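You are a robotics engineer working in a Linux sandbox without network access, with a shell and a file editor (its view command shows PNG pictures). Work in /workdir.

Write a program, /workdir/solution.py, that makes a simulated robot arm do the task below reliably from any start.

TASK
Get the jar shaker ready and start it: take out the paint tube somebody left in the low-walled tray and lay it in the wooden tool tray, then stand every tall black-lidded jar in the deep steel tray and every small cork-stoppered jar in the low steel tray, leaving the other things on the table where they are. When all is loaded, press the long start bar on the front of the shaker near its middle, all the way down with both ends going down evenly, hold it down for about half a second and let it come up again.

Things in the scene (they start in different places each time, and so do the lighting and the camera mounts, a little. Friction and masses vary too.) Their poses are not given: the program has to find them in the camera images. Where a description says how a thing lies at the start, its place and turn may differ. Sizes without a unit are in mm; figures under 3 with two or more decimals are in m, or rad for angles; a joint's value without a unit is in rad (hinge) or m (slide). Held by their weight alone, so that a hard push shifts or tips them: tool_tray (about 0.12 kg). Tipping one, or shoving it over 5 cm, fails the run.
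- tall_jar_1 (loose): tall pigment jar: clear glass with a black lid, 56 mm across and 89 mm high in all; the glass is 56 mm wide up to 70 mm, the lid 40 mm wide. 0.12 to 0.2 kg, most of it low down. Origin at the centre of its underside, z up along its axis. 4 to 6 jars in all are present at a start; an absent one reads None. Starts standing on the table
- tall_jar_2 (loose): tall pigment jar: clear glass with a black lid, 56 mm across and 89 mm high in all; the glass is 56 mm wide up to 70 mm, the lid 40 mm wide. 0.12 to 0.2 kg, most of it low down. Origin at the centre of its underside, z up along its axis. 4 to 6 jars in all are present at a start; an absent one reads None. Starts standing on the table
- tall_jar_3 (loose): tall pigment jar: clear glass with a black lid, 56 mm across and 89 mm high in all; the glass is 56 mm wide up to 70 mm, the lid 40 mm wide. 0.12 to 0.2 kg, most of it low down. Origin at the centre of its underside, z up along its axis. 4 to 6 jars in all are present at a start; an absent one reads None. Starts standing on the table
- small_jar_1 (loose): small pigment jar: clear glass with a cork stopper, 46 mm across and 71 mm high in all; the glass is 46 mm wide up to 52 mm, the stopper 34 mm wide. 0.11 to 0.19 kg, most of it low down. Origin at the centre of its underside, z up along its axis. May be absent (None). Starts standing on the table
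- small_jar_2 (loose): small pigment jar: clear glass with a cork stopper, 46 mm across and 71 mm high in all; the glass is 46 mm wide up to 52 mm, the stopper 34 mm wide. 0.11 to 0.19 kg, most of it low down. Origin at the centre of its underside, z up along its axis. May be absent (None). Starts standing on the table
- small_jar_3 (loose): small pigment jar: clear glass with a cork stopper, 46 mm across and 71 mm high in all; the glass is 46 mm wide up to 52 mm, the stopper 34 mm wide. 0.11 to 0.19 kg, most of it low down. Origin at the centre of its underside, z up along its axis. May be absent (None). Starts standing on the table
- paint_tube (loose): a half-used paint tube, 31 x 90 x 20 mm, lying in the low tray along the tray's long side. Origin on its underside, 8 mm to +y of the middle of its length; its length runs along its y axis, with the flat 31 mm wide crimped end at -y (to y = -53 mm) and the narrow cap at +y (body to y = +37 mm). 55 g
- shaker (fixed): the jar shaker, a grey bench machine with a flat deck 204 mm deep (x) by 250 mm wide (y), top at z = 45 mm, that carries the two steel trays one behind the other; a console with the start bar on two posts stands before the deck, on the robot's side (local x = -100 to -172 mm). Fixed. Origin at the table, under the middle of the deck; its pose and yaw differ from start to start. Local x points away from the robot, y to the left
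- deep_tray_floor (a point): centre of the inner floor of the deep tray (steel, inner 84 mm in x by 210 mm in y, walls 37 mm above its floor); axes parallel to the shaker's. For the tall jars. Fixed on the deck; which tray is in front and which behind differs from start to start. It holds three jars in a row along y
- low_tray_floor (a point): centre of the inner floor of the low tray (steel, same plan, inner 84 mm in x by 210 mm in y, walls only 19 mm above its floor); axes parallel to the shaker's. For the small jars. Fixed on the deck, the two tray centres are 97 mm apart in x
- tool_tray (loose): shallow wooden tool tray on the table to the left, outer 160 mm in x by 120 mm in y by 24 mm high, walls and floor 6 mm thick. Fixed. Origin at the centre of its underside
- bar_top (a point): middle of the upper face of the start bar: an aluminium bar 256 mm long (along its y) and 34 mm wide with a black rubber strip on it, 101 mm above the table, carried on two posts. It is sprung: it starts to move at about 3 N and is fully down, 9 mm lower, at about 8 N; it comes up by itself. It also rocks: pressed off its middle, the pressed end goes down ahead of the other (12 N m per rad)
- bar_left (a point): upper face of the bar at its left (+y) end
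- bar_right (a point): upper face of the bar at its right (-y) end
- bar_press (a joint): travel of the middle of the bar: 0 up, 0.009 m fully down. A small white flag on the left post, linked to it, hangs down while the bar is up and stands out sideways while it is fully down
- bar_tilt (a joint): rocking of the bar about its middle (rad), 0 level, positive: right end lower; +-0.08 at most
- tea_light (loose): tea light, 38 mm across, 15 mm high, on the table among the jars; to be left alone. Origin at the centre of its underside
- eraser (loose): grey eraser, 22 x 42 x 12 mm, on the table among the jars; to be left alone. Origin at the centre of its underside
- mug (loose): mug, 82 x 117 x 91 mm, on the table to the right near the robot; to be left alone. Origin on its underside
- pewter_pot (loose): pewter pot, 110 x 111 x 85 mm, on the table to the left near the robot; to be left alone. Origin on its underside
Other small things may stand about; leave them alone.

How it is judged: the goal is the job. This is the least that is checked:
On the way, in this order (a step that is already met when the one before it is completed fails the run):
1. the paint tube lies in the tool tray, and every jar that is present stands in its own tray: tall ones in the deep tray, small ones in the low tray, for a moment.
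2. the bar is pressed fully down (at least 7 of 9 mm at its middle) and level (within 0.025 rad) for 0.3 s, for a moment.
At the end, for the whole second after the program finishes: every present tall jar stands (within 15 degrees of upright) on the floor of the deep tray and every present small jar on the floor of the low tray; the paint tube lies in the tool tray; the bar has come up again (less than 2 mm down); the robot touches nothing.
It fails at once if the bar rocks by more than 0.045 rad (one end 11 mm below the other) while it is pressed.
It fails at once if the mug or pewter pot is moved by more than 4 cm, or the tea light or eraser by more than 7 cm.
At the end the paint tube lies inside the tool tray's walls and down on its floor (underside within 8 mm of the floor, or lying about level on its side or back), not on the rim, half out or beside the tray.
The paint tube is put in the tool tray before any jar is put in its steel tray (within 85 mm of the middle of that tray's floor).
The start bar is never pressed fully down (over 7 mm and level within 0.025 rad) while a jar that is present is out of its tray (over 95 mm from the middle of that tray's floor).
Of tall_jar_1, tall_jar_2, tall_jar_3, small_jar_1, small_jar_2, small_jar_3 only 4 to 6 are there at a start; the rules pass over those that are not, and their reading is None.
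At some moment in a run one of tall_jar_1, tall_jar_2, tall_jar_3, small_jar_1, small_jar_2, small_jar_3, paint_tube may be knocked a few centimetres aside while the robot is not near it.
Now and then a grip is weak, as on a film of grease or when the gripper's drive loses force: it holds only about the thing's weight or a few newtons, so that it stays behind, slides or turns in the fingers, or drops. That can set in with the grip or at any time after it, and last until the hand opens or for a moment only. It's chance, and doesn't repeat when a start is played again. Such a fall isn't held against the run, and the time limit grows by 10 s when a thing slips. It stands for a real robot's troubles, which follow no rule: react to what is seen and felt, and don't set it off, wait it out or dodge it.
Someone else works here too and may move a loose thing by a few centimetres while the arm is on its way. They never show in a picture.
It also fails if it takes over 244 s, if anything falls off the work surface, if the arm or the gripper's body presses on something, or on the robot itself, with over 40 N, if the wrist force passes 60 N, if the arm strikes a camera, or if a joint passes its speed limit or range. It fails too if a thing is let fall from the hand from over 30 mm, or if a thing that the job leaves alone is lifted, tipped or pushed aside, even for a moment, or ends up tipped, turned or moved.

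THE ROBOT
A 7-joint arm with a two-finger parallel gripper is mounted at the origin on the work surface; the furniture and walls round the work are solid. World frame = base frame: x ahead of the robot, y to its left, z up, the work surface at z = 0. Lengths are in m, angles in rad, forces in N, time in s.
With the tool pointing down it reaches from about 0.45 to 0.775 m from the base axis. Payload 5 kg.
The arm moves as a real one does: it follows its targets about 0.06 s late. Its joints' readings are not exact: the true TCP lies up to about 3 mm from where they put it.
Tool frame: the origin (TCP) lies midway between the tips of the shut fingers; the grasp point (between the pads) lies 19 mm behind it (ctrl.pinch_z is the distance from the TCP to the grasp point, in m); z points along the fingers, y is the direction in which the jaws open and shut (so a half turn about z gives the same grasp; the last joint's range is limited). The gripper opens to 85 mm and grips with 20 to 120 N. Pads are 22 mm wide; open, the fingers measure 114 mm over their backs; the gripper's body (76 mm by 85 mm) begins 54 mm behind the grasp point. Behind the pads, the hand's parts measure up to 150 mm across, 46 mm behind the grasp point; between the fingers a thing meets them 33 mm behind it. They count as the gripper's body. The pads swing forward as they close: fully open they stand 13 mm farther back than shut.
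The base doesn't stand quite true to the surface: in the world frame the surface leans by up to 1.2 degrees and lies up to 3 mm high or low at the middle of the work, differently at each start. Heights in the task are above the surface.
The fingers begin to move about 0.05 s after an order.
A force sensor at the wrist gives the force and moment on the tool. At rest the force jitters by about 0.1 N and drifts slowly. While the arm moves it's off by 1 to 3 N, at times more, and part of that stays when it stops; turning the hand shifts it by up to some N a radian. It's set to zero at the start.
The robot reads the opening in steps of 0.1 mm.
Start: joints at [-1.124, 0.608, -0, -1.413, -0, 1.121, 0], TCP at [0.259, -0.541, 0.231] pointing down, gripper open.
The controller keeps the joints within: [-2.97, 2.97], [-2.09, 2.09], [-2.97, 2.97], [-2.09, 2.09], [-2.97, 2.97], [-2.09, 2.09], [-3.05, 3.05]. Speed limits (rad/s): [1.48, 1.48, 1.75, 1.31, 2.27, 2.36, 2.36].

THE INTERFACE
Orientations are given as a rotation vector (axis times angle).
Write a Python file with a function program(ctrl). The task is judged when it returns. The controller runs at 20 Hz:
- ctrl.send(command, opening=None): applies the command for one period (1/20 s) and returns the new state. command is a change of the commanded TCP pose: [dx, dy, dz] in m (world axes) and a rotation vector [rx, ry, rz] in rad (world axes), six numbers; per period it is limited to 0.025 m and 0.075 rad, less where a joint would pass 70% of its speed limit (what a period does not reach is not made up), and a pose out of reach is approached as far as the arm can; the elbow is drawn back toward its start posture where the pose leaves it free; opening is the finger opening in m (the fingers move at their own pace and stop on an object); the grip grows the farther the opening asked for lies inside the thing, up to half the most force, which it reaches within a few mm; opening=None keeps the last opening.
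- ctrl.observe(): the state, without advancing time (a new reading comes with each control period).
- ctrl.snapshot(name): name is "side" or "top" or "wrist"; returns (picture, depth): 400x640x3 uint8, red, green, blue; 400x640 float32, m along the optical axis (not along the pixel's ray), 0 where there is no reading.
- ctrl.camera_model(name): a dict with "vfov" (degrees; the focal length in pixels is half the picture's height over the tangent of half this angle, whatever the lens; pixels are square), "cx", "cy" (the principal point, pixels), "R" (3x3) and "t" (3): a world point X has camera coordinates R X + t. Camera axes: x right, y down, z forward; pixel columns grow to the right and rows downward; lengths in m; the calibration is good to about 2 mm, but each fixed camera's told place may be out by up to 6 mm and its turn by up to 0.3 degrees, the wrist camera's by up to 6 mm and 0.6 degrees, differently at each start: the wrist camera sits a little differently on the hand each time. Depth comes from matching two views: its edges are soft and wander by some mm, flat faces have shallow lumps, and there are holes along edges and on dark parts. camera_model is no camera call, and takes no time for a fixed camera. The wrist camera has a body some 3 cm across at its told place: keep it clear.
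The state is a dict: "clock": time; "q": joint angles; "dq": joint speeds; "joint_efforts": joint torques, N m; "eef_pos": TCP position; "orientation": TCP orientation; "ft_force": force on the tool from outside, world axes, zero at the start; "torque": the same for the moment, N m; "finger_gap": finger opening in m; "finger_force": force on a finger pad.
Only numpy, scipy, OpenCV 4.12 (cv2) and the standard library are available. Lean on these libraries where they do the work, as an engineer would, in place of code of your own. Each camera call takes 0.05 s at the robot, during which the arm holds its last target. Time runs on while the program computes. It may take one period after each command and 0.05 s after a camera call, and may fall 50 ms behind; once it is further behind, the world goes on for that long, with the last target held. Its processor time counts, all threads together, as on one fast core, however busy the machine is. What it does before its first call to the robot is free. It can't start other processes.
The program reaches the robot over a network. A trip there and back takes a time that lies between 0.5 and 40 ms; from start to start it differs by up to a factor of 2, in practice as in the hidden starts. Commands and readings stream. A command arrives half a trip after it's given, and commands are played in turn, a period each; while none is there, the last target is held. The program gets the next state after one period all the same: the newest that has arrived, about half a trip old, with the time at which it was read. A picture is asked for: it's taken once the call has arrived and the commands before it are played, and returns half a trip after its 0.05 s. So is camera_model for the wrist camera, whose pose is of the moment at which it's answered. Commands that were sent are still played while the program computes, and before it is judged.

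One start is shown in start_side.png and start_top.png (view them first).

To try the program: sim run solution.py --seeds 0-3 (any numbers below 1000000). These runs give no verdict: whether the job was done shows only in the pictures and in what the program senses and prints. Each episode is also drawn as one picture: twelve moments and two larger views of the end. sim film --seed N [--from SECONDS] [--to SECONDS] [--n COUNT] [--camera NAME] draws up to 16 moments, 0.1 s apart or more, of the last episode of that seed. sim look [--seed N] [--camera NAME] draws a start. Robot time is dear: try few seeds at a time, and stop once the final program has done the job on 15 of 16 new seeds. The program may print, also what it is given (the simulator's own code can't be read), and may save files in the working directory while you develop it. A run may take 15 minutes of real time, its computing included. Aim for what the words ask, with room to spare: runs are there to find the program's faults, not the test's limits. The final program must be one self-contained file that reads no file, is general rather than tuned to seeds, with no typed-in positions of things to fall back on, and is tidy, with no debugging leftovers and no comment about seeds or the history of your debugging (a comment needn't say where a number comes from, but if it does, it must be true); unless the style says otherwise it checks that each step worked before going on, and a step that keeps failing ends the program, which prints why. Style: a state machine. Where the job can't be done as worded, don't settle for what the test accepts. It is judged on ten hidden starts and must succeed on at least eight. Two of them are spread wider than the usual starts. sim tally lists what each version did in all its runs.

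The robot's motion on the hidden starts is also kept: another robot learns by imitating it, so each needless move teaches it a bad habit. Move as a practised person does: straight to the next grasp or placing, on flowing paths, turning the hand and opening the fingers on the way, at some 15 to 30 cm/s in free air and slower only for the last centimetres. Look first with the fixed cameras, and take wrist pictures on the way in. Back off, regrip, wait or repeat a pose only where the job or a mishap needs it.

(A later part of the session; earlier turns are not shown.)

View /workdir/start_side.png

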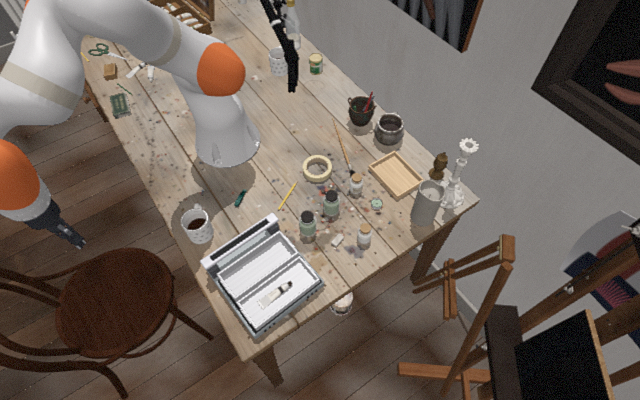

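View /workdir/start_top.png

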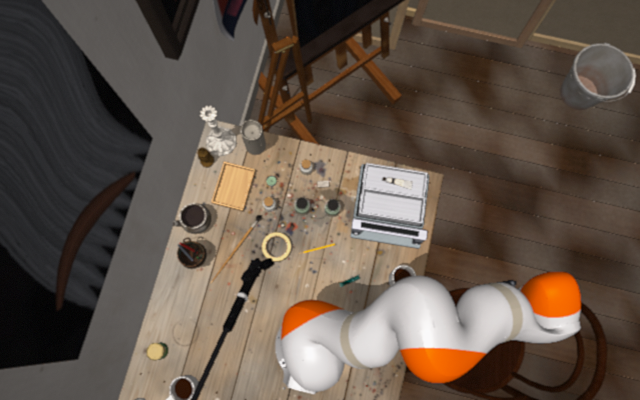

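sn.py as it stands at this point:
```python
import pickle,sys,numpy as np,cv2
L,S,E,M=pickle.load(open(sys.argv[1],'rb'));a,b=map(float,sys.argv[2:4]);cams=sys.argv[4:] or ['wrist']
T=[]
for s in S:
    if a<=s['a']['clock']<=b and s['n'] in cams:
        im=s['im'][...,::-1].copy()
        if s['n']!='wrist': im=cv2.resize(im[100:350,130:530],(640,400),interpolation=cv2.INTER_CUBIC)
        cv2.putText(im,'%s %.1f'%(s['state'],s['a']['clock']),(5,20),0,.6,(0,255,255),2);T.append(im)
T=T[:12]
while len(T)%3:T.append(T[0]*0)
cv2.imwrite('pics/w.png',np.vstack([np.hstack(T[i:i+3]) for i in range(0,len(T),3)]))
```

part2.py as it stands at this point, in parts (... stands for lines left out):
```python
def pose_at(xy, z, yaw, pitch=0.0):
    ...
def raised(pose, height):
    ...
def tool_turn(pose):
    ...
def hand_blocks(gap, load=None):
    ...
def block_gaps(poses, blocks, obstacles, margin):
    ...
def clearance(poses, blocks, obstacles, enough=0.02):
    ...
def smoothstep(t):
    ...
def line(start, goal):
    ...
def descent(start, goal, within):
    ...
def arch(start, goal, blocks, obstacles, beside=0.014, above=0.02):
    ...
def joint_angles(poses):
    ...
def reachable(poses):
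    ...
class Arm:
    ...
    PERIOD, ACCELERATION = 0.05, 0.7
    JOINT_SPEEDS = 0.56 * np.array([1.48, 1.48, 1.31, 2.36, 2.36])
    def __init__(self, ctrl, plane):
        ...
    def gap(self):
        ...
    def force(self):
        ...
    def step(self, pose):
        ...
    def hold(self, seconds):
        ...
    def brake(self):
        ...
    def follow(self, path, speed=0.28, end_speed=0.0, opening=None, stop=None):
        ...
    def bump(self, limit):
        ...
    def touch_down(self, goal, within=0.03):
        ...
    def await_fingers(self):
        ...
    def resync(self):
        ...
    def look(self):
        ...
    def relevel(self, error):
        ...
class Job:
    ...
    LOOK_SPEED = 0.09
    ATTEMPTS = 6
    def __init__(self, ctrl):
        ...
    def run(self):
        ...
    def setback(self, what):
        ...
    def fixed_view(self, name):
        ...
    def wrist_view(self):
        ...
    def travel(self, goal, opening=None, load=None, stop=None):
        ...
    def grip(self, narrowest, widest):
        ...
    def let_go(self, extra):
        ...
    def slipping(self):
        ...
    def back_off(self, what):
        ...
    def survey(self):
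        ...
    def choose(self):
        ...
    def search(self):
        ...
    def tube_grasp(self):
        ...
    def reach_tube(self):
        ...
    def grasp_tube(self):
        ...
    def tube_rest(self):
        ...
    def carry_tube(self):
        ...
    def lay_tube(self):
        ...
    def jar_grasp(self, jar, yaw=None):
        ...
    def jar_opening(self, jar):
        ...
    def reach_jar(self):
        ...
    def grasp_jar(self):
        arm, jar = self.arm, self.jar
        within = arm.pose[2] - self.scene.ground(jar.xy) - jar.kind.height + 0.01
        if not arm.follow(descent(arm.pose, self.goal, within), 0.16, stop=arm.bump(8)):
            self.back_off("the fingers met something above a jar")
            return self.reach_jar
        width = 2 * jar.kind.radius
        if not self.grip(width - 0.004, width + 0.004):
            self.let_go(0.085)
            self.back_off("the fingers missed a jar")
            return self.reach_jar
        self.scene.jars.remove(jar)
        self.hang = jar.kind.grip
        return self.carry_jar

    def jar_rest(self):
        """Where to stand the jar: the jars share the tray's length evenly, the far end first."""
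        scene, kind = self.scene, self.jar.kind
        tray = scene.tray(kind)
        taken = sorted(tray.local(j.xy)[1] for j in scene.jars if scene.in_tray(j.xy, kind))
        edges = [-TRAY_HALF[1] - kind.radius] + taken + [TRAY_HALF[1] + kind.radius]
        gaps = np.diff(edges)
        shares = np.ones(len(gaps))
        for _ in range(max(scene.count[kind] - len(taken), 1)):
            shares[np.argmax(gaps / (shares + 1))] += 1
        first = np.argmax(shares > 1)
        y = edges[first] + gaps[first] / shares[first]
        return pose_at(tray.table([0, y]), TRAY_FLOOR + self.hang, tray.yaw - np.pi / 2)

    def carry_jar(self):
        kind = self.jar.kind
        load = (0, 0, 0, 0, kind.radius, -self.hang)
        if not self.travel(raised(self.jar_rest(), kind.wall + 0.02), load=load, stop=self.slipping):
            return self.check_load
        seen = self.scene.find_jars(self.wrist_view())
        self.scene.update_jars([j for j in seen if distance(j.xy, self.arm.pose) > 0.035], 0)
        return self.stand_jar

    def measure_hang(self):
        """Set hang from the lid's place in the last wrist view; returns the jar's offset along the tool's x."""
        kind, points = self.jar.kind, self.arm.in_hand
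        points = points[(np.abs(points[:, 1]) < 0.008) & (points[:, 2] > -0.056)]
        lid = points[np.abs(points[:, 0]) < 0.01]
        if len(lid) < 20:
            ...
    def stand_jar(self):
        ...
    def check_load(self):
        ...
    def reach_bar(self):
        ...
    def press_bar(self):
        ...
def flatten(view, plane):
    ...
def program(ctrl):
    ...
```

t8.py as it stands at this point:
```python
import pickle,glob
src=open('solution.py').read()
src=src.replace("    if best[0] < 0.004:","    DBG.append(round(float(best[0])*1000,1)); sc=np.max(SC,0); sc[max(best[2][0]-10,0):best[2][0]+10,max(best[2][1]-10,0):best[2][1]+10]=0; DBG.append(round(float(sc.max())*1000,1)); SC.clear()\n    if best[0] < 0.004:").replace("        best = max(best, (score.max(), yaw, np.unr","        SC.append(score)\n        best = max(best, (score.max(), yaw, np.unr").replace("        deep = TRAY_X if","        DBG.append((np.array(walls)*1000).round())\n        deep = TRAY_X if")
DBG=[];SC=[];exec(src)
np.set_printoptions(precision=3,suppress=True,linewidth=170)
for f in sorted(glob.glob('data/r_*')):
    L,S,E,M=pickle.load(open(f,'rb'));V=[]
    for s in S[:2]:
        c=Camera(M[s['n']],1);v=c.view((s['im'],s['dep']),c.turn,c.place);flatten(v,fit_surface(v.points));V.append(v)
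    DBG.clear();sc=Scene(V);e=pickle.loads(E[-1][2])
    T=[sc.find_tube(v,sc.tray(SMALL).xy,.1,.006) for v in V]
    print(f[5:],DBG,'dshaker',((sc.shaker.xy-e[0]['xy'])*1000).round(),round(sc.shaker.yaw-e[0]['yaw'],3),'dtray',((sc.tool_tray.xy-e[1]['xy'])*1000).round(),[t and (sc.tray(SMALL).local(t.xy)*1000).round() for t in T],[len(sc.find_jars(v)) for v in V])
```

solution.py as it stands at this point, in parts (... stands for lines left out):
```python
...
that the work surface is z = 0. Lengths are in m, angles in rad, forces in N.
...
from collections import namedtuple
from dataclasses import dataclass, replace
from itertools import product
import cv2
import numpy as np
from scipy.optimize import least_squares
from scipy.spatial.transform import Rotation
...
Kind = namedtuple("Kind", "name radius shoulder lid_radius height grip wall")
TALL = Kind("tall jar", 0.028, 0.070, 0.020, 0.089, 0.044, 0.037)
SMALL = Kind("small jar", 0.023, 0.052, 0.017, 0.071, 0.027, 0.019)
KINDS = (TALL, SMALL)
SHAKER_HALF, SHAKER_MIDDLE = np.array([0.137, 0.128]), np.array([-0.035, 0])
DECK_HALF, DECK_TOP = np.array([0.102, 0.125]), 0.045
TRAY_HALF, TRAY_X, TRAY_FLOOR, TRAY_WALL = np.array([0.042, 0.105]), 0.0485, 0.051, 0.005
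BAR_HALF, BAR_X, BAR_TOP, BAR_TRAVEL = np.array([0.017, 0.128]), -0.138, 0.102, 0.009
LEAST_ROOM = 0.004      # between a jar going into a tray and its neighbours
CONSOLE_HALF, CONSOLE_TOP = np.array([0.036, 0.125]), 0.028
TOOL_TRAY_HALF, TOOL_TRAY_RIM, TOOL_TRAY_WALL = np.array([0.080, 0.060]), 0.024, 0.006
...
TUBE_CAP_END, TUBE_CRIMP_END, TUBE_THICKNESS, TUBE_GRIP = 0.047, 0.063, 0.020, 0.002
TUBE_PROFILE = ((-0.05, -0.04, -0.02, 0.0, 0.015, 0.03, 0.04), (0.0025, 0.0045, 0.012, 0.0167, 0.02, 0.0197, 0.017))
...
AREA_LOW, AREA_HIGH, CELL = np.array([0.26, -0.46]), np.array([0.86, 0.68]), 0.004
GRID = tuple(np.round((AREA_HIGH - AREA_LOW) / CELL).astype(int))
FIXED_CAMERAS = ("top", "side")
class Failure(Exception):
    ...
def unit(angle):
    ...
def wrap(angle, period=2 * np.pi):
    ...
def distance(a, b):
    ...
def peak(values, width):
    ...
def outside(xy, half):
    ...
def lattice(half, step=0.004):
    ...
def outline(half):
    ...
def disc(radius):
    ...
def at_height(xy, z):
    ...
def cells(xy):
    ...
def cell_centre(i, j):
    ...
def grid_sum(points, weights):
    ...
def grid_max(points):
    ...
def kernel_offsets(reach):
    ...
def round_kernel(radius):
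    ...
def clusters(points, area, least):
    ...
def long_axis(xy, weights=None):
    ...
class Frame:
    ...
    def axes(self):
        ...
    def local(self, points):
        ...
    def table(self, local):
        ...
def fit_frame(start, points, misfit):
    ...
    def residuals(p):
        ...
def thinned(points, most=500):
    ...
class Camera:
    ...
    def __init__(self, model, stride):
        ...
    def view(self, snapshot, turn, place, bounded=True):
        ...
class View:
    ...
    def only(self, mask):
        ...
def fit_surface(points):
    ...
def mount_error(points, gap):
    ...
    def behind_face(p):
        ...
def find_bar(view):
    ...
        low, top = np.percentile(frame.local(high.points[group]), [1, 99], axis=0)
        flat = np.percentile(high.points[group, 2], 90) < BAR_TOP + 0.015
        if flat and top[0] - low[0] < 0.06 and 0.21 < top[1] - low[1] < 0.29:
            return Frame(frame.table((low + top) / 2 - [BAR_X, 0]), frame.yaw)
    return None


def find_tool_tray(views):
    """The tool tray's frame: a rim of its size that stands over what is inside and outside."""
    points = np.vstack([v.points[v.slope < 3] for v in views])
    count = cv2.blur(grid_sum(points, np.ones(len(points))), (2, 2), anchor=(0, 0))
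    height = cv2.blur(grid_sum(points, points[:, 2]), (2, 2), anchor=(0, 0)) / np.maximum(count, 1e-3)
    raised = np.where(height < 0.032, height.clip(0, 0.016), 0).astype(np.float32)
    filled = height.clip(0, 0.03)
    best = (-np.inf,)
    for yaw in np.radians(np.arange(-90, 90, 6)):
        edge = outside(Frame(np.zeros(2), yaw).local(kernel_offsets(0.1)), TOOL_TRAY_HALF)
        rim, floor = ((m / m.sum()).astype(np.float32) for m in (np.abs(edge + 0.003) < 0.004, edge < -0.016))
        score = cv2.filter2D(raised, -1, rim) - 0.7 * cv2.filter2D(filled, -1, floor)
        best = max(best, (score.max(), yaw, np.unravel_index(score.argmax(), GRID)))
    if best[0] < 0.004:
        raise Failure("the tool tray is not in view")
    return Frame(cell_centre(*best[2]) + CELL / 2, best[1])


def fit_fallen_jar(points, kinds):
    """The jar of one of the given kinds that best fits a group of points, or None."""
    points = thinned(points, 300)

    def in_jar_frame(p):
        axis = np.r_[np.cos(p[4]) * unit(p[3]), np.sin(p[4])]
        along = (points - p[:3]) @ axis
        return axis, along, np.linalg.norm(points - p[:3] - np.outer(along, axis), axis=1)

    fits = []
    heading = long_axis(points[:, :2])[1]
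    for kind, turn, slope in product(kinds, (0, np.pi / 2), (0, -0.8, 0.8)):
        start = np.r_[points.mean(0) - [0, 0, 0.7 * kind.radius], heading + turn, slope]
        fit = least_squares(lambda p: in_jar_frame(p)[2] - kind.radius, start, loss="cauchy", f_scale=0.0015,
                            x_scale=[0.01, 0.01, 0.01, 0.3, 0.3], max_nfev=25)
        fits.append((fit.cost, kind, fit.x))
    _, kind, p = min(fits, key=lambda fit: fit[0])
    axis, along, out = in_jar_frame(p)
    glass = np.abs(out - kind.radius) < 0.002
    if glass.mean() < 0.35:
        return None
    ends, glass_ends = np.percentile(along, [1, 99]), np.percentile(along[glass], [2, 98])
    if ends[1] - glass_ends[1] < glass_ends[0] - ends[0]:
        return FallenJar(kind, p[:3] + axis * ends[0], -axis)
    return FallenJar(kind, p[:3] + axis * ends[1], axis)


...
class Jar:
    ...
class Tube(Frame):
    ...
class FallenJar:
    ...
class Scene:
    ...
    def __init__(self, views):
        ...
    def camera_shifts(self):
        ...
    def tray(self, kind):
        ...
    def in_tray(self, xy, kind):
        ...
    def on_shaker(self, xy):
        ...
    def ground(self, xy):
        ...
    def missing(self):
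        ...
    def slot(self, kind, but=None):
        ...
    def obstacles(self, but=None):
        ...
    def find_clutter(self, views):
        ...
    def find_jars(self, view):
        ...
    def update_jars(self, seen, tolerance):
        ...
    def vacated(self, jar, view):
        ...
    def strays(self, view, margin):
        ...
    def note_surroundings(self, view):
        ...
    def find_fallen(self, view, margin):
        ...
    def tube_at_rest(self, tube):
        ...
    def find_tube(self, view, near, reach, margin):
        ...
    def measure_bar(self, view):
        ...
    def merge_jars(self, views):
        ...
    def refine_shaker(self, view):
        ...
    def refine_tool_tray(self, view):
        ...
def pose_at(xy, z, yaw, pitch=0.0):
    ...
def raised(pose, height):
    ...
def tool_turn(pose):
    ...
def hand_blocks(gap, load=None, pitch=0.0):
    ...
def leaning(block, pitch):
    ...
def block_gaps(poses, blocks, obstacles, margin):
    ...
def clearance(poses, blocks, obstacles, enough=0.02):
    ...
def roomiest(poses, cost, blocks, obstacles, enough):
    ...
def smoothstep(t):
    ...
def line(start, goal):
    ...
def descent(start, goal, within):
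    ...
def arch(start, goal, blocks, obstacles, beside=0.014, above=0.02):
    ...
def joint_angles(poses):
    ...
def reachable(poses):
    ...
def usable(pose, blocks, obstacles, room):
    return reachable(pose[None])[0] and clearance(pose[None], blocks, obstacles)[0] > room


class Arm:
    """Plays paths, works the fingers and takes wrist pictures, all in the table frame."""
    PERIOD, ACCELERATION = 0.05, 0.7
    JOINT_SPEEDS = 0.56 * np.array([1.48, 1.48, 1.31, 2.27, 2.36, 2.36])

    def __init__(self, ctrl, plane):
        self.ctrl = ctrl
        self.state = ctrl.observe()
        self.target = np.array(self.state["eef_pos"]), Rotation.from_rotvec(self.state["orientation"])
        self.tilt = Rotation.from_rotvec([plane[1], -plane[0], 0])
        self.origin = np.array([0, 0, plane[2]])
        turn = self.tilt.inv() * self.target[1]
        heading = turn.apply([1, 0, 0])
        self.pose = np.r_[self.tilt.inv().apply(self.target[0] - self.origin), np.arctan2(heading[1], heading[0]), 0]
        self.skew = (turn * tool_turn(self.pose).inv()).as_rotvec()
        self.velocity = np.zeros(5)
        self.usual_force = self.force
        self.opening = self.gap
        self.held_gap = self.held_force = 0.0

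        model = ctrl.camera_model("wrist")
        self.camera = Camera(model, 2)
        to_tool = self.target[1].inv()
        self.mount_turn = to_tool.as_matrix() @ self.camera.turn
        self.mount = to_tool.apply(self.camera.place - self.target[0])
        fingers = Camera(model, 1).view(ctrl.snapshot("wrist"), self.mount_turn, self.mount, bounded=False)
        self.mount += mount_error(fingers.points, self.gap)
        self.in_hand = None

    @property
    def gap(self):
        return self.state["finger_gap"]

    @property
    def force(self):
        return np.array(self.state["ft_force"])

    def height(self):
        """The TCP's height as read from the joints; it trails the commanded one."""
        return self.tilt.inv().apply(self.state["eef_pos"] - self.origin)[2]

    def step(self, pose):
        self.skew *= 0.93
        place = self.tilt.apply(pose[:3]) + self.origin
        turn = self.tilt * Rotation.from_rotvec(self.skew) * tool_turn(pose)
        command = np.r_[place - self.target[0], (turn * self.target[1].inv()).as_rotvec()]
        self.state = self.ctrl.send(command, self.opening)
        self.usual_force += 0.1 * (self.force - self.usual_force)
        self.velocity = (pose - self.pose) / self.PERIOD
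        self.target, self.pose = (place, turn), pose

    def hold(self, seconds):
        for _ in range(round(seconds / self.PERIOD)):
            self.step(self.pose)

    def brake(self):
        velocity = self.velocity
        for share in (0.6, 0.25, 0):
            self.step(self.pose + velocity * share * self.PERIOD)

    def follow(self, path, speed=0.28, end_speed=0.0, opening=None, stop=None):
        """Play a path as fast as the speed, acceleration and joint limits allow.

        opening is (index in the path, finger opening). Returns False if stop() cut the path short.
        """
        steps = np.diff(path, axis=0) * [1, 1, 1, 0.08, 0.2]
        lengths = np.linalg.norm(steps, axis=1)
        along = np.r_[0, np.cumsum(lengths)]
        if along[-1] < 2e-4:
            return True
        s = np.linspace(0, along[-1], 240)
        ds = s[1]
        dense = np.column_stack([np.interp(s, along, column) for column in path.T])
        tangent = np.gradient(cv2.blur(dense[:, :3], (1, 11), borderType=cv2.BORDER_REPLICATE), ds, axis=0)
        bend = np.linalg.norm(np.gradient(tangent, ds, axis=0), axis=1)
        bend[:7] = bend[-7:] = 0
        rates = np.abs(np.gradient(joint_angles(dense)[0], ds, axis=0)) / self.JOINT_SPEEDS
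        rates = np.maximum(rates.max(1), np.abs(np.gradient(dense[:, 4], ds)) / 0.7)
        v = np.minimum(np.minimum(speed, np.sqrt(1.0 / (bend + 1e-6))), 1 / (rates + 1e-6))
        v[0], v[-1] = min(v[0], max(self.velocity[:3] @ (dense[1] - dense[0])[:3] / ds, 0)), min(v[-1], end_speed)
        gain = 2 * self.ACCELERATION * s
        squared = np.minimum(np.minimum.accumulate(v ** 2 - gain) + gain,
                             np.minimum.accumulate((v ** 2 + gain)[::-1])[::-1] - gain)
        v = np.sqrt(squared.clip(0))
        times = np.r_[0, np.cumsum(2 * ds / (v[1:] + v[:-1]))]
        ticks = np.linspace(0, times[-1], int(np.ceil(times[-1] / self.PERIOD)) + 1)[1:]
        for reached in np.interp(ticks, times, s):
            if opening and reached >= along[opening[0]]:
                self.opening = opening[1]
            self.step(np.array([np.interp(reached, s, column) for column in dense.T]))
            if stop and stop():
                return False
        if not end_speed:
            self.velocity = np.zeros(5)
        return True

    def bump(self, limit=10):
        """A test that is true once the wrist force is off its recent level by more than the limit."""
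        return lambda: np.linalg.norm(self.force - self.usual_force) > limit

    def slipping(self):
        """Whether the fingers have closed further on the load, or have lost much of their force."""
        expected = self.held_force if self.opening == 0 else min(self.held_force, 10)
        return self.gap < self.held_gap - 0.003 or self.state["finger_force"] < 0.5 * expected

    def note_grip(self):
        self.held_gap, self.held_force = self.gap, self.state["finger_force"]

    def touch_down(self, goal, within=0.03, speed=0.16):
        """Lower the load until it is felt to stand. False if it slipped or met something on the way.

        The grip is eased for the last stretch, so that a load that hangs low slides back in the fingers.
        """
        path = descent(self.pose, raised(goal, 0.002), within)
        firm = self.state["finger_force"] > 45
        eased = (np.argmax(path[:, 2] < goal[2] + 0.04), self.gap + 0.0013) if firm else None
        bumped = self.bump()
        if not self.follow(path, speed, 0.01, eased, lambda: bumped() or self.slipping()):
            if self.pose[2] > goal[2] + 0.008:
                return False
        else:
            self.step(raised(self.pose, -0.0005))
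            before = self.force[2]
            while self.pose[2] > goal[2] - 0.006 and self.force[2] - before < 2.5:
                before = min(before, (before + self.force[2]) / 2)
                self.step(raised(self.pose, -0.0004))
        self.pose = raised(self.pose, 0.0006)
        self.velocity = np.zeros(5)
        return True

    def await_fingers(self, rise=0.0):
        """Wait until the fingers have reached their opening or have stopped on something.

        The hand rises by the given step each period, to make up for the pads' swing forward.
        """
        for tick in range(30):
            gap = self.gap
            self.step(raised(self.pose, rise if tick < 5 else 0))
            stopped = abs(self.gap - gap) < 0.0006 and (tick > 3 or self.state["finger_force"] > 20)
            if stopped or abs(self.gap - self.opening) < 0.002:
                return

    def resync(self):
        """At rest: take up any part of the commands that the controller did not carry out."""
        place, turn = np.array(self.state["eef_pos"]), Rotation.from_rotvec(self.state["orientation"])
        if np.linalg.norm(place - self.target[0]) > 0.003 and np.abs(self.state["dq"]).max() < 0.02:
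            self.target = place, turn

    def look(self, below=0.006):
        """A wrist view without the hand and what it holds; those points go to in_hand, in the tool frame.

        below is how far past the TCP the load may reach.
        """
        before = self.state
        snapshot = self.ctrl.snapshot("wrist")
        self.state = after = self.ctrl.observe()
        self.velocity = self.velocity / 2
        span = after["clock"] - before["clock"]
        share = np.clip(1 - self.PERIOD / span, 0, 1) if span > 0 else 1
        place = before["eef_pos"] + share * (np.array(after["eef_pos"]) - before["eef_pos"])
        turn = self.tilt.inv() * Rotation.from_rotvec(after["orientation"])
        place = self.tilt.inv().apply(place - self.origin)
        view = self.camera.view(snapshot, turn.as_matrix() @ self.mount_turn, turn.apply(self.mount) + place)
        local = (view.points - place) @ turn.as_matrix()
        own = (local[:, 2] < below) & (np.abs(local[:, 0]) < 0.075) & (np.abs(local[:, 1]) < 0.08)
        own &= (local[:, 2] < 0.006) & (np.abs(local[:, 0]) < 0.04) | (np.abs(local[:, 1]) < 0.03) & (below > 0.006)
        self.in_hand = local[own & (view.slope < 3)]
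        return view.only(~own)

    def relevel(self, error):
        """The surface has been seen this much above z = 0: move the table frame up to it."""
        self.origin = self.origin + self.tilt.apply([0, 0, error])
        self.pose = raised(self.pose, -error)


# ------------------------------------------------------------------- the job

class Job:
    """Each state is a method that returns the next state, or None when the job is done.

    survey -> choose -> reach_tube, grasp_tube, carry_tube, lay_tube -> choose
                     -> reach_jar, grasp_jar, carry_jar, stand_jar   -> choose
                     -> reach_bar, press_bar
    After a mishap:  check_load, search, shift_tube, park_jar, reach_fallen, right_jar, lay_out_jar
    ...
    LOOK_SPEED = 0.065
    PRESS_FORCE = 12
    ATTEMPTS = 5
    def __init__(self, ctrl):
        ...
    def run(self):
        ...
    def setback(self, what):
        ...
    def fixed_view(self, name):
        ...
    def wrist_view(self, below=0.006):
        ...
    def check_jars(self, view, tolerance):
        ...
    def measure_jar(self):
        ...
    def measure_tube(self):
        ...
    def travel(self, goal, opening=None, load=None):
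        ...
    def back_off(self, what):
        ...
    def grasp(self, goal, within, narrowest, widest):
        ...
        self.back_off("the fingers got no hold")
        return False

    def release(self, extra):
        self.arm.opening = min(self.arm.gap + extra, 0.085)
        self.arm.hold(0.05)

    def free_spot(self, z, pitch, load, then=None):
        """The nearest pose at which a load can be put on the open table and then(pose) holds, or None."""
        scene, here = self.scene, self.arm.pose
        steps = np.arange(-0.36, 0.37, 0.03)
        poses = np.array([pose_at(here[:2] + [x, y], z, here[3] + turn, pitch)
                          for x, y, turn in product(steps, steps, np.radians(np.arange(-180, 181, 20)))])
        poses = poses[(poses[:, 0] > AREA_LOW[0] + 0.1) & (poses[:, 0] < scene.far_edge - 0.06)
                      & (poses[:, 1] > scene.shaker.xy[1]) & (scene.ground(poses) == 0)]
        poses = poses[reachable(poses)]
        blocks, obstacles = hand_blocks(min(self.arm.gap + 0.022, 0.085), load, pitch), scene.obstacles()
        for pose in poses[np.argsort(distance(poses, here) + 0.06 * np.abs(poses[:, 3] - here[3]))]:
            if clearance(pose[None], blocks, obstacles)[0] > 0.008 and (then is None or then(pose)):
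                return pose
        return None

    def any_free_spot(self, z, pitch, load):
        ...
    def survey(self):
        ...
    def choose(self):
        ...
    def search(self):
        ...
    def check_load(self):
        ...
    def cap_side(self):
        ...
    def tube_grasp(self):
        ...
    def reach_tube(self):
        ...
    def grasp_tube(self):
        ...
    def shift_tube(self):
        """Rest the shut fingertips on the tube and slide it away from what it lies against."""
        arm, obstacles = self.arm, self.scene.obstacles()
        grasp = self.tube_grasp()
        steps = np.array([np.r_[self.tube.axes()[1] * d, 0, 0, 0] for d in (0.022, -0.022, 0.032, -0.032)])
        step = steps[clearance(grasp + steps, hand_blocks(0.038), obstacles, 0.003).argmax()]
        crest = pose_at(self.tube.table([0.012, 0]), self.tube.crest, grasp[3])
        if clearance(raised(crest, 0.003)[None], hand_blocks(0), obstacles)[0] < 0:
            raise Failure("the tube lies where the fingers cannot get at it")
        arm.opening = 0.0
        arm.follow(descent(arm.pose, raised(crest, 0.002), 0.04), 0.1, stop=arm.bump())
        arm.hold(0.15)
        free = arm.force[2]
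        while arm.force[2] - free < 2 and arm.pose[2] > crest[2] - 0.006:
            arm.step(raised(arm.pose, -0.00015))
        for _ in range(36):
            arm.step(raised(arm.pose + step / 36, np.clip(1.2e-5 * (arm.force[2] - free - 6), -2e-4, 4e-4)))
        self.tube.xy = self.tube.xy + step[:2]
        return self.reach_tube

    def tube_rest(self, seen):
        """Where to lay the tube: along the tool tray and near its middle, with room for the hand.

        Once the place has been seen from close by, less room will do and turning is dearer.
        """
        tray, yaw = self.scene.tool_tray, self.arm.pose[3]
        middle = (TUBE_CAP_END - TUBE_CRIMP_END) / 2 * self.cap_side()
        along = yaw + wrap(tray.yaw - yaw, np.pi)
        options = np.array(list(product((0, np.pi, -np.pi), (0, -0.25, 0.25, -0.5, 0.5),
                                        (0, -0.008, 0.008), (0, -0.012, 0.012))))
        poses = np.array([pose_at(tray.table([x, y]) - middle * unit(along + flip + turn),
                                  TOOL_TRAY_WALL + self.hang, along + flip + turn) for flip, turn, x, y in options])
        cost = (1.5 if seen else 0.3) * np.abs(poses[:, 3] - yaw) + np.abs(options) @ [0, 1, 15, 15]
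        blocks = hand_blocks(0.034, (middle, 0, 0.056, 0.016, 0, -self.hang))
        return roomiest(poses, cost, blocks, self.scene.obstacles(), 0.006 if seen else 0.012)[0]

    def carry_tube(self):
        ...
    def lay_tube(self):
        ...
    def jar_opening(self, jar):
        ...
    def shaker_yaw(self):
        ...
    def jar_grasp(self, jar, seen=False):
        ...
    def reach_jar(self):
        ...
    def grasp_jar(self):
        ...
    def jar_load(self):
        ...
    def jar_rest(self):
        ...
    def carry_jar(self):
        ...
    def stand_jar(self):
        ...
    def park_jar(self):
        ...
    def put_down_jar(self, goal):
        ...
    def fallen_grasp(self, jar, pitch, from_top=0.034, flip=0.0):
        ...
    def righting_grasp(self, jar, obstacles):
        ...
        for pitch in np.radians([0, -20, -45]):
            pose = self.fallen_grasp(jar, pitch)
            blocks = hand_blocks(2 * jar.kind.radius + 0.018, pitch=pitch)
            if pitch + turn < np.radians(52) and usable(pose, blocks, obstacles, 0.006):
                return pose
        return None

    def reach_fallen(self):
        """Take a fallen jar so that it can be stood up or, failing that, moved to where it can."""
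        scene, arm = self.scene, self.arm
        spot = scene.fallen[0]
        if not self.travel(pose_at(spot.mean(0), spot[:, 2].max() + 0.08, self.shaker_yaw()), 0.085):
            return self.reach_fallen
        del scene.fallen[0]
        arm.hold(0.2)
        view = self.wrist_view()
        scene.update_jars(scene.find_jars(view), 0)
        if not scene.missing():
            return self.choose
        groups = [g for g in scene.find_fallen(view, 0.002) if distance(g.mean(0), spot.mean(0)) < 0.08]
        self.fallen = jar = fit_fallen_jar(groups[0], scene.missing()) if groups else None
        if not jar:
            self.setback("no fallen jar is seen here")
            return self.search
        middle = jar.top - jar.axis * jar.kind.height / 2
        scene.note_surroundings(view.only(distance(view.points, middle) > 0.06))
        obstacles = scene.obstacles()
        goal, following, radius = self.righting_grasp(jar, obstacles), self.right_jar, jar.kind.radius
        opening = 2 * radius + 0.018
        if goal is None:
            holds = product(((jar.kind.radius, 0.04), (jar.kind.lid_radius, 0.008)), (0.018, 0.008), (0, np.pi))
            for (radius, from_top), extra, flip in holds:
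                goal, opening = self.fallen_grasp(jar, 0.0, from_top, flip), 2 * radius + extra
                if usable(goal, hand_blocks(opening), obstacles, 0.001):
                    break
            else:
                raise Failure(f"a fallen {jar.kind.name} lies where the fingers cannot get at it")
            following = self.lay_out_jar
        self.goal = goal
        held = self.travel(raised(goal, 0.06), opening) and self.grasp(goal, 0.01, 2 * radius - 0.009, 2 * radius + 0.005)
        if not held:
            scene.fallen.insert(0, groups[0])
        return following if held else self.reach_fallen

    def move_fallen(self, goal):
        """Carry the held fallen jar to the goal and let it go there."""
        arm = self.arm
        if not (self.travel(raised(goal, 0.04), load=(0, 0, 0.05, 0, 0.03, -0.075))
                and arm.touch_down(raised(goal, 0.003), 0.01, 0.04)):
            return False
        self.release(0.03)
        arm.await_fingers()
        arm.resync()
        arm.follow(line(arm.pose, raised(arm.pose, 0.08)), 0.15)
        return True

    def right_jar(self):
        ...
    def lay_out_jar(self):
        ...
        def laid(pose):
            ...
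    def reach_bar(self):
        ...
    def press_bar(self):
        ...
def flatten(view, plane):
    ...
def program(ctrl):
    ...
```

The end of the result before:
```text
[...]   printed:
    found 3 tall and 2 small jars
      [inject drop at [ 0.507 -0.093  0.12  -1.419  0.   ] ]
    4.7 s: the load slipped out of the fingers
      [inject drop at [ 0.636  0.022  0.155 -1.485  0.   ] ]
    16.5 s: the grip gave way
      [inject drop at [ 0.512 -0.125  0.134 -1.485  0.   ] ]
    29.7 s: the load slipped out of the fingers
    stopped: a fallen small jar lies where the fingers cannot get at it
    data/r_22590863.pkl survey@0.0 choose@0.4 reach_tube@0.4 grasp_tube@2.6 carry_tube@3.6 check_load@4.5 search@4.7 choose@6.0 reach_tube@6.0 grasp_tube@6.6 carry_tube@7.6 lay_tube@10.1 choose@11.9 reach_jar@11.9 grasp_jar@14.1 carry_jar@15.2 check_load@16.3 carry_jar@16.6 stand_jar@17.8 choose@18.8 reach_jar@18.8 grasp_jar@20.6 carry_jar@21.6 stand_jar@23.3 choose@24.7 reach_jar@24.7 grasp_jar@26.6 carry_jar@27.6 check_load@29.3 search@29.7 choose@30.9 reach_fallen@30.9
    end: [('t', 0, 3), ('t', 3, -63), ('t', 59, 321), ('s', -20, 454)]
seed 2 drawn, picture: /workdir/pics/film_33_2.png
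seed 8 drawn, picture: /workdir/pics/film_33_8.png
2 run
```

```bash
cd /workdir; python3 sn.py data/r_22592220.pkl 5 12;cp pics/w.png pics/w0.png; python3 sn.py data/r_22592220.pkl 22 23; cp pics/w.png pics/w1.png; python3 sn.py data/r_22592220.pkl 41 50;cp pics/w.png pics/w2.png; python3 sn.py data/r_22590863.pkl 30 40; python3 -c "
import cv2,numpy as np
r=lambda n:cv2.imread('pics/%s.png'%n)
cv2.imwrite('pics/w.png',np.vstack([r('w0')[:400],np.hstack([r('w1')[:400,:640],r('w2')[:400,:640],r('w')[:400,640:1280]])]))"
```

View /workdir/pics/w.png

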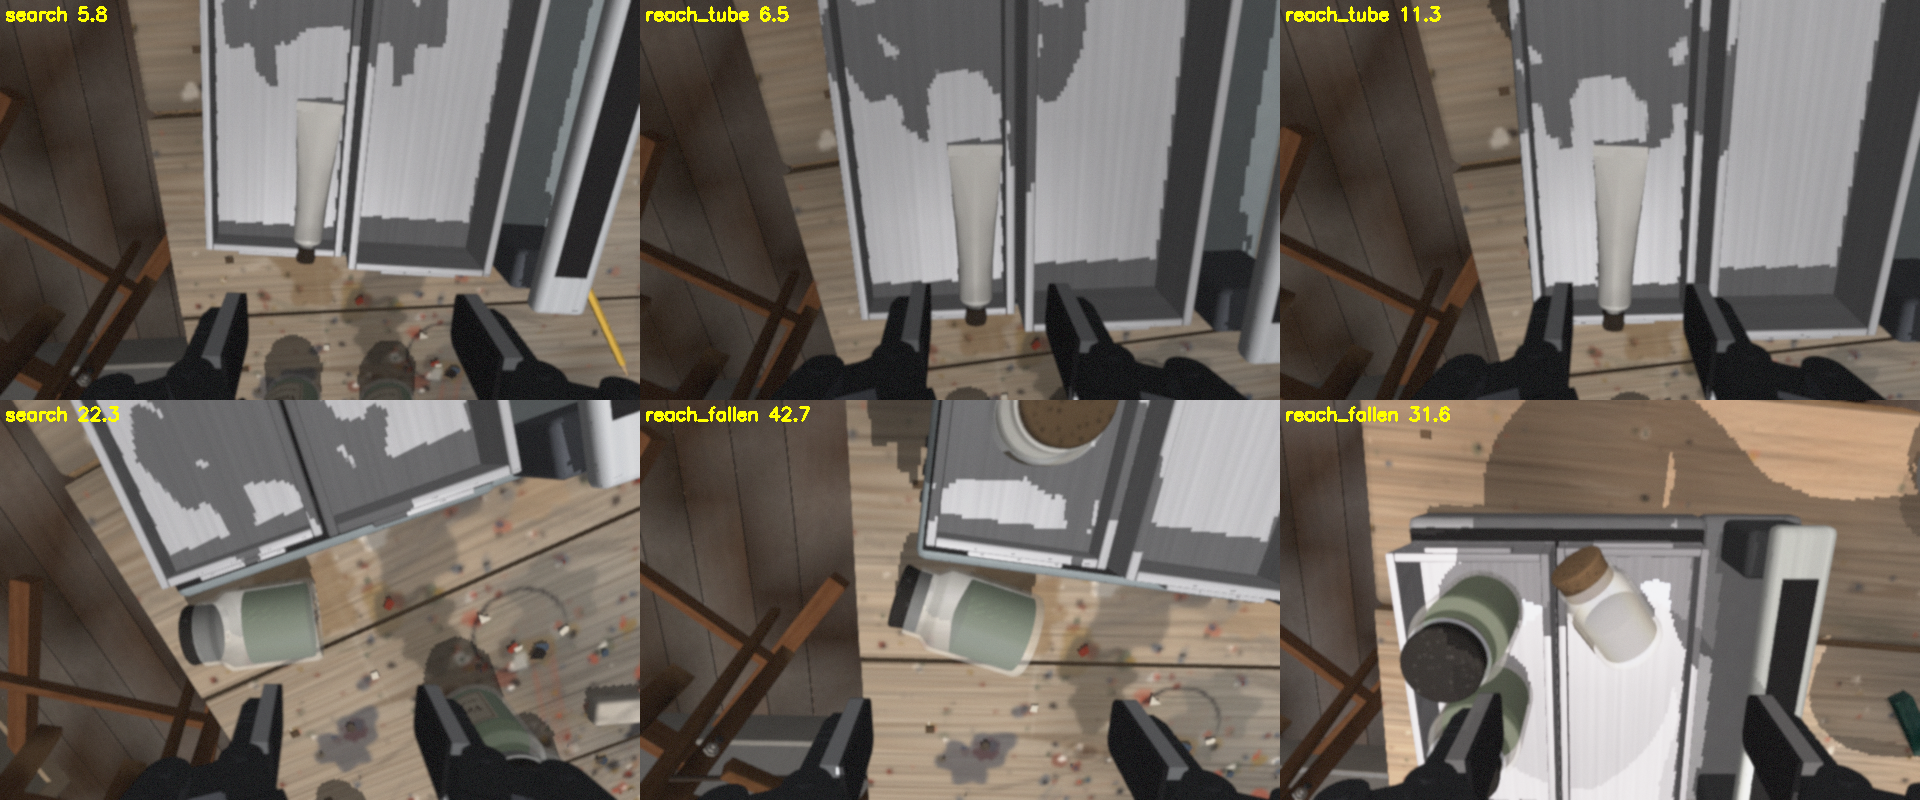

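```bash
cd /workdir; python3 - <<'E'
exec(open('ed.py').read())
between("def find_tool_tray(views):","def fit_fallen_jar",'''def find_tool_tray(views):
    """The tool tray's frame: four low walls round a flat floor of even, warm colour."""
    points = np.vstack([v.points[v.slope < 3] for v in views])
    red, _, blue = np.vstack([v.colour[v.slope < 3] for v in views]).astype(float).T
    count = cv2.blur(grid_sum(points, np.ones(len(points))), (2, 2), anchor=(0, 0)).clip(1e-3)
    height, warmth = (cv2.blur(grid_sum(points, values), (2, 2), anchor=(0, 0)) / count
                      for values in (points[:, 2], (red - blue) / (red + blue + 1)))
    near_tall = cv2.dilate(height, round_kernel(0.008)) > 0.035
    wall_like = np.where(near_tall, 0, height.clip(0, 0.016))
    floor_like = 0.03 * warmth.clip(0, 0.3) - np.abs(height - TOOL_TRAY_WALL).clip(0, 0.03)

    def mean_over(image, mask):
        return cv2.filter2D(image.astype(np.float32), -1, (mask / mask.sum()).astype(np.float32))

    best = (-np.inf,)
    for yaw in np.radians(np.arange(-90, 90, 7.5)):
        local = Frame(np.zeros(2), yaw).local(kernel_offsets(0.1))
        edge = outside(local, TOOL_TRAY_HALF)
        rim = np.abs(edge + 0.003) < 0.004
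        sides = [mean_over(wall_like, rim & (sign * local[..., k] > TOOL_TRAY_HALF[k] - 0.008))
                 for k, sign in product((0, 1), (1, -1))]
        score = (np.mean(sides, 0) + np.min(sides, 0)) / 2 + mean_over(floor_like, edge < -0.016)
        best = max(best, (score.max(), yaw, np.unravel_index(score.argmax(), GRID)))
    if best[0] < 0.008:
        raise Failure("the tool tray is not in view")
    return Frame(cell_centre(*best[2]) + CELL / 2, best[1])


''')
rep("four low walls round a flat floor of even, warm colour","four low walls round a flat floor of a warm colour")
between("        crest = pose_at(self.tube.table([0.012, 0])","    def tube_rest",'''        self.drag(pose_at(self.tube.table([0.012, 0]), self.tube.crest, grasp[3]), step)
        self.tube.xy = self.tube.xy + step[:2]
        return self.reach_tube

''')
rep('''        """Rest the shut fingertips on the tube and slide it away from what it lies against."""
        arm, obstacles = self.arm, self.scene.obstacles()
        grasp = self.tube_grasp()
''','''        """Slide the tube away from what it lies against."""
        grasp, obstacles = self.tube_grasp(), self.scene.obstacles()
''')
rep("    def free_spot(self",'''    def drag(self, top, step):
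        """Rest the shut fingertips on a thing's top and draw it along by the step."""
        arm = self.arm
        if not usable(raised(top, 0.003), hand_blocks(0), self.scene.obstacles(), 0):
            raise Failure("a thing lies where the fingers cannot get at it")
        arm.opening = 0.0
        arm.follow(descent(arm.pose, raised(top, 0.003), 0.04), 0.1, stop=arm.bump())
        arm.hold(0.15)
        free = arm.force[2]
        while arm.force[2] - free < 2 and arm.pose[2] > top[2] - 0.006:
            arm.step(raised(arm.pose, -0.0002))
        count = int(np.linalg.norm(step) / 0.0008)
        for _ in range(count):
            arm.step(raised(arm.pose + step / count, np.clip(1.2e-5 * (arm.force[2] - free - 6), -2e-4, 4e-4)))
            if np.linalg.norm(arm.force) > 30:
                break

    def free_spot(self''')
rep("    def reach_fallen(self):",'''    def lifting_grasp(self, jar, obstacles):
        """Any grasp from straight above, by the glass or the lid: (pose, opening, width gripped), or None."""
        kind = jar.kind
        holds = [(kind.radius, kind.height - kind.shoulder + d) for d in (0.025, 0.012, kind.shoulder - 0.012)]
        for extra, (radius, from_top), flip in product((0.018, 0.008), holds + [(kind.lid_radius, 0.006)], (0, np.pi)):
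            pose = self.fallen_grasp(jar, 0.0, from_top, flip)
            if usable(pose, hand_blocks(2 * radius + extra), obstacles, 0.001):
                return pose, 2 * radius + extra, 2 * radius
        return None

    def reach_fallen(self):''')
between("        goal, following, radius = self.righting_grasp","    def move_fallen",'''        width = 2 * jar.kind.radius
        goal, opening, following = self.righting_grasp(jar, obstacles), width + 0.018, self.right_jar
        if goal is None:
            hold = self.lifting_grasp(jar, obstacles)
            if hold is None:
                self.setback("there is no room for the fingers beside a fallen jar")
                return self.shift_fallen
            (goal, opening, width), following = hold, self.lay_out_jar
        self.goal = goal
        held = self.travel(raised(goal, 0.06), opening) and self.grasp(goal, 0.01, width - 0.009, width + 0.005)
        if not held:
            scene.fallen.insert(0, groups[0])
        return following if held else self.reach_fallen

    def shift_fallen(self):
        """Roll or slide a fallen jar toward the nearest place where it can be taken."""
        scene, jar = self.scene, self.fallen
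        obstacles, radius = scene.obstacles(), jar.kind.radius
        middle = jar.top - jar.axis * (jar.kind.height - jar.kind.shoulder / 2)
        frame = Frame(middle[:2], self.arm.pose[3] + wrap(np.arctan2(jar.axis[1], jar.axis[0]) - self.arm.pose[3], np.pi))
        body = [(0, 0, jar.kind.shoulder / 2, radius, 0, -0.01)]
        for length, angle in product((0.015, 0.03, 0.045, 0.06), np.radians(np.arange(0, 360, 30))):
            step = np.r_[length * unit(frame.yaw + angle), 0]
            way = np.array([pose_at(middle + share * step, middle[2], frame.yaw) for share in (0.5, 1)])
            if (way[1, 0] < max(scene.far_edge - 0.05, middle[0]) and clearance(way, body, obstacles).min() > -0.003
                    and self.lifting_grasp(replace(jar, top=jar.top + step), obstacles)):
                break
        else:
            raise Failure(f"a fallen {jar.kind.name} lies where the fingers cannot get at it")
        # A rolling jar goes half as far as the fingertips, which can stay on it for some 15 mm.
        slide, roll = length * unit(angle) * min(1, 0.015 / max(length * abs(np.sin(angle)), 1e-6))
        top = pose_at(frame.table([0, -roll / 2]), middle[2] + radius / np.hypot(*jar.axis[:2]), frame.yaw)
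        if self.travel(raised(top, 0.02), 0.0):
            self.drag(top, np.r_[np.array([slide, 2 * roll]) @ frame.axes(), 0, 0, 0])
        scene.fallen.insert(0, at_height(frame.table(lattice((0.035, radius)) + [slide, roll]), top[2]))
        return self.reach_fallen

''')
rep("After a mishap:  check_load, search, shift_tube, park_jar, reach_fallen, right_jar, lay_out_jar","After a mishap: check_load, search, shift_tube, park_jar, reach_fallen, shift_fallen, lay_out_jar, right_jar")
done()
E
sed -i 's/best\[0\] < 0.004/best[0] < 0.008/g' t8.py; python3 t8.py | cut -c1-130;  (cat dev.py; echo "PLAN={0:13,2:18,4:30}"; cat inj.py) > x.py; sim run x.py --seeds 2,8
```

```text
r_22468057.pkl [array([82., 65.]), 16.1, 8.1] dshaker [-2. -0.] -0.015 dtray [0. 0.] [array([-7., 33.]), array([-1., 25.])] [4, 4]
r_22472736.pkl [array([82., 65.]), 16.1, 8.1] dshaker [-2. -0.] -0.014 dtray [ 3. -2.] [array([-7., 33.]), array([-1., 25.])] [4, 
r_22481635.pkl [array([82., 65.]), 16.1, 8.1] dshaker [-2. -0.] -0.014 dtray [ 3. -1.] [array([-7., 33.]), array([-1., 25.])] [4, 
r_22483840.pkl [array([66., 80.]), 16.0, 7.9] dshaker [-4.  3.] -0.003 dtray [0. 2.] [array([-2., -1.]), array([ 0., -5.])] [6, 6]
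r_22490269.pkl [array([81., 65.]), 13.4, 6.2] dshaker [-5. -2.] -0.013 dtray [-3. -2.] [array([-3., -3.]), array([ 1., -3.])] [4, 
r_22493930.pkl [array([66., 81.]), 14.6, 6.6] dshaker [-6. -4.] 0.004 dtray [ 2. -6.] [array([-3., -4.]), array([ 3., -2.])] [4, 4
r_22494335.pkl [array([66., 80.]), 15.1, 7.8] dshaker [1. 2.] 0.024 dtray [7. 1.] [array([-8.,  6.]), array([ 0., -2.])] [4, 4]
r_22495654.pkl [array([66., 80.]), 13.8, 6.9] dshaker [-6. -4.] 0.012 dtray [-3. -3.] [array([-7., -1.]), array([0., 0.])] [6, 6]
r_22505370.pkl [array([81., 65.]), 13.4, 6.2] dshaker [-5. -2.] -0.013 dtray [-2. -2.] [array([-3., -3.]), array([ 1., -3.])] [4, 
r_22535294.pkl [array([81., 65.]), 13.4, 6.2] dshaker [-5. -2.] -0.011 dtray [-2. -2.] [array([-3., -3.]), array([ 1., -3.])] [4, 
r_22536532.pkl [array([67., 81.]), 15.4, 5.9] dshaker [-2. -0.] -0.006 dtray [4. 2.] [array([ -0., -27.]), array([  6., -26.])] [6
r_22537634.pkl [array([84., 66.]), 13.9, 6.4] dshaker [-1. -7.] 0.009 dtray [ 2. -7.] [array([ -0., -10.]), array([ -1., -12.])] [
r_22539448.pkl [array([82., 66.]), 15.8, 8.3] dshaker [-3. -4.] -0.015 dtray [-3.  3.] [array([-0.,  9.]), array([ 2., -5.])] [5, 
r_22555857.pkl [array([82., 66.]), 15.8, 8.3] dshaker [-3. -4.] -0.013 dtray [-3.  3.] [array([-0.,  9.]), array([ 2., -5.])] [5, 
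r_22556286.pkl [array([82., 66.]), 15.7, 7.4] dshaker [-2.  6.] -0.01 dtray [-2.  5.] [array([-2.,  3.]), array([1., 8.])] [5, 5]
r_22556440.pkl [array([82., 67.]), 12.9, 6.6] dshaker [3. 4.] -0.0 dtray [-0.  1.] [array([ -5., -42.]), array([ -1., -23.])] [4, 
r_22557732.pkl [array([67., 81.]), 15.4, 5.9] dshaker [-2. -0.] -0.006 dtray [4. 2.] [array([ -0., -27.]), array([  6., -26.])] [6
r_22565528.pkl [array([66., 80.]), 15.1, 7.8] dshaker [1. 3.] 0.025 dtray [7. 1.] [array([-8.,  6.]), array([ 0., -2.])] [4, 4]
r_22590863.pkl [array([84., 66.]), 13.9, 6.4] dshaker [-1. -7.] 0.004 dtray [ 3. -7.] [array([ -0., -10.]), array([ -1., -12.])] [
r_22592220.pkl [array([66., 80.]), 15.1, 7.8] dshaker [1. 2.] 0.025 dtray [7. 2.] [array([-8.,  6.]), array([ 0., -2.])] [4, 4]
seed 2: ran (71.85 s, 1.43 s of it while the program computed)
  peaks (forces smoothed over 0.04 s; joint_speed as a share of its limit): {'wrist_N': 10.53, 'joint_speed': 0.53}; upsets: ['tall_jar_2 was moved 19 mm at 9.0 s', 'paint_tube knocked at 47.8 s']
  printed:
    found 2 tall and 2 small jars
      [inject drop at [ 0.591 -0.131  0.121 -1.68   0.   ] ]
    5.0 s: the load slipped out of the fingers
      [inject drop at [ 0.604  0.034  0.145 -2.264  0.   ] ]
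    17.4 s: the load slipped out of the fingers
    27.1 s: the grip gave way
      [inject drop at [ 0.539  0.056  0.133 -1.693  0.   ] ]
    28.8 s: the load slipped out of the fingers
    36.8 s: there is no room for the fingers beside a fallen jar
    46.2 s: the fingers got no hold
    50.9 s: the fingers got no hold
    55.5 s: the fingers got no hold
    60.0 s: the fingers got no hold
    61.8 s: there is no room for the fingers beside a fallen jar
    70.5 s: the fingers got no hold
    stopped: the fingers got no hold, 5 times
    data/r_22608710.pkl survey@0.0 choose@0.6 reach_tube@0.6 grasp_tube@2.9 carry_tube@3.9 check_load@4.8 search@5.0 choose@6.3 reach_tube@6.3 grasp_tube@6.9 carry_tube@7.9 lay_tube@10.8 choose@12.5 reach_jar@12.5 grasp_jar@14.8 carry_jar@15.9 check_load@17.0 search@17.4 choose@18.1 reach_jar@18.1 grasp_jar@19.1 carry_jar@20.1 stand_jar@22.1 choose@23.2 reach_jar@23.2 grasp_jar@25.5 carry_jar@26.6 check_load@27.0 carry_jar@27.1 check_load@28.4 search@28.8 choose@29.6 reach_jar@29.6 grasp_jar@30.9 carry_jar@32.0 stand_jar@34.1 choose@35.1 reach_fallen@35.1 shift_fallen@36.9 reach_fallen@41.6 reach_fallen@46.2 reach_fallen@50.9 reach_fallen@55.5 reach_fallen@60.0 shift_fallen@61.9 reach_fallen@66.1
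    end: [('t', 3, -44), ('s', 5, -42)]
seed 8: stopped at 33.67 s: the force at the wrist passed 60 N (33.67 s, 0.63 s of it while the program computed)
  peaks (forces smoothed over 0.04 s; joint_speed as a share of its limit): {'wrist_N': 60.77, 'joint_speed': 0.56}; upsets: ['tall_jar_1 was moved 16 mm at 13.5 s', 'small_jar_2 knocked at 14.0 s']
  printed:
    found 3 tall and 2 small jars
      [inject drop at [ 0.508 -0.094  0.12  -1.412  0.   ] ]
    4.9 s: the load slipped out of the fingers
      [inject drop at [ 0.636  0.022  0.155 -1.487  0.   ] ]
    16.6 s: the grip gave way
    28.4 s: the grip gave way
      [inject drop at [ 0.499  0.009  0.14  -1.487  0.   ] ]
    29.9 s: the load slipped out of the fingers
    data/r_22604618.pkl survey@0.0 choose@0.6 reach_tube@0.6 grasp_tube@2.8 carry_tube@3.8 check_load@4.7 search@4.9 choose@6.2 reach_tube@6.2 grasp_tube@6.7 carry_tube@7.7 lay_tube@10.2 choose@12.0 reach_jar@12.0 grasp_jar@14.2 carry_jar@15.3 check_load@16.4 carry_jar@16.7 stand_jar@17.9 choose@19.0 reach_jar@19.0 grasp_jar@20.7 carry_jar@21.8 stand_jar@23.5 choose@24.9 reach_jar@24.9 grasp_jar@26.8 carry_jar@27.8 check_load@28.4 carry_jar@28.5 check_load@29.6 search@29.9 choose@31.1 reach_fallen@31.1 lay_out_jar@33.4
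seed 2 drawn, picture: /workdir/pics/film_35_2.png
seed 8 drawn, picture: /workdir/pics/film_35_8.png
2 run
```

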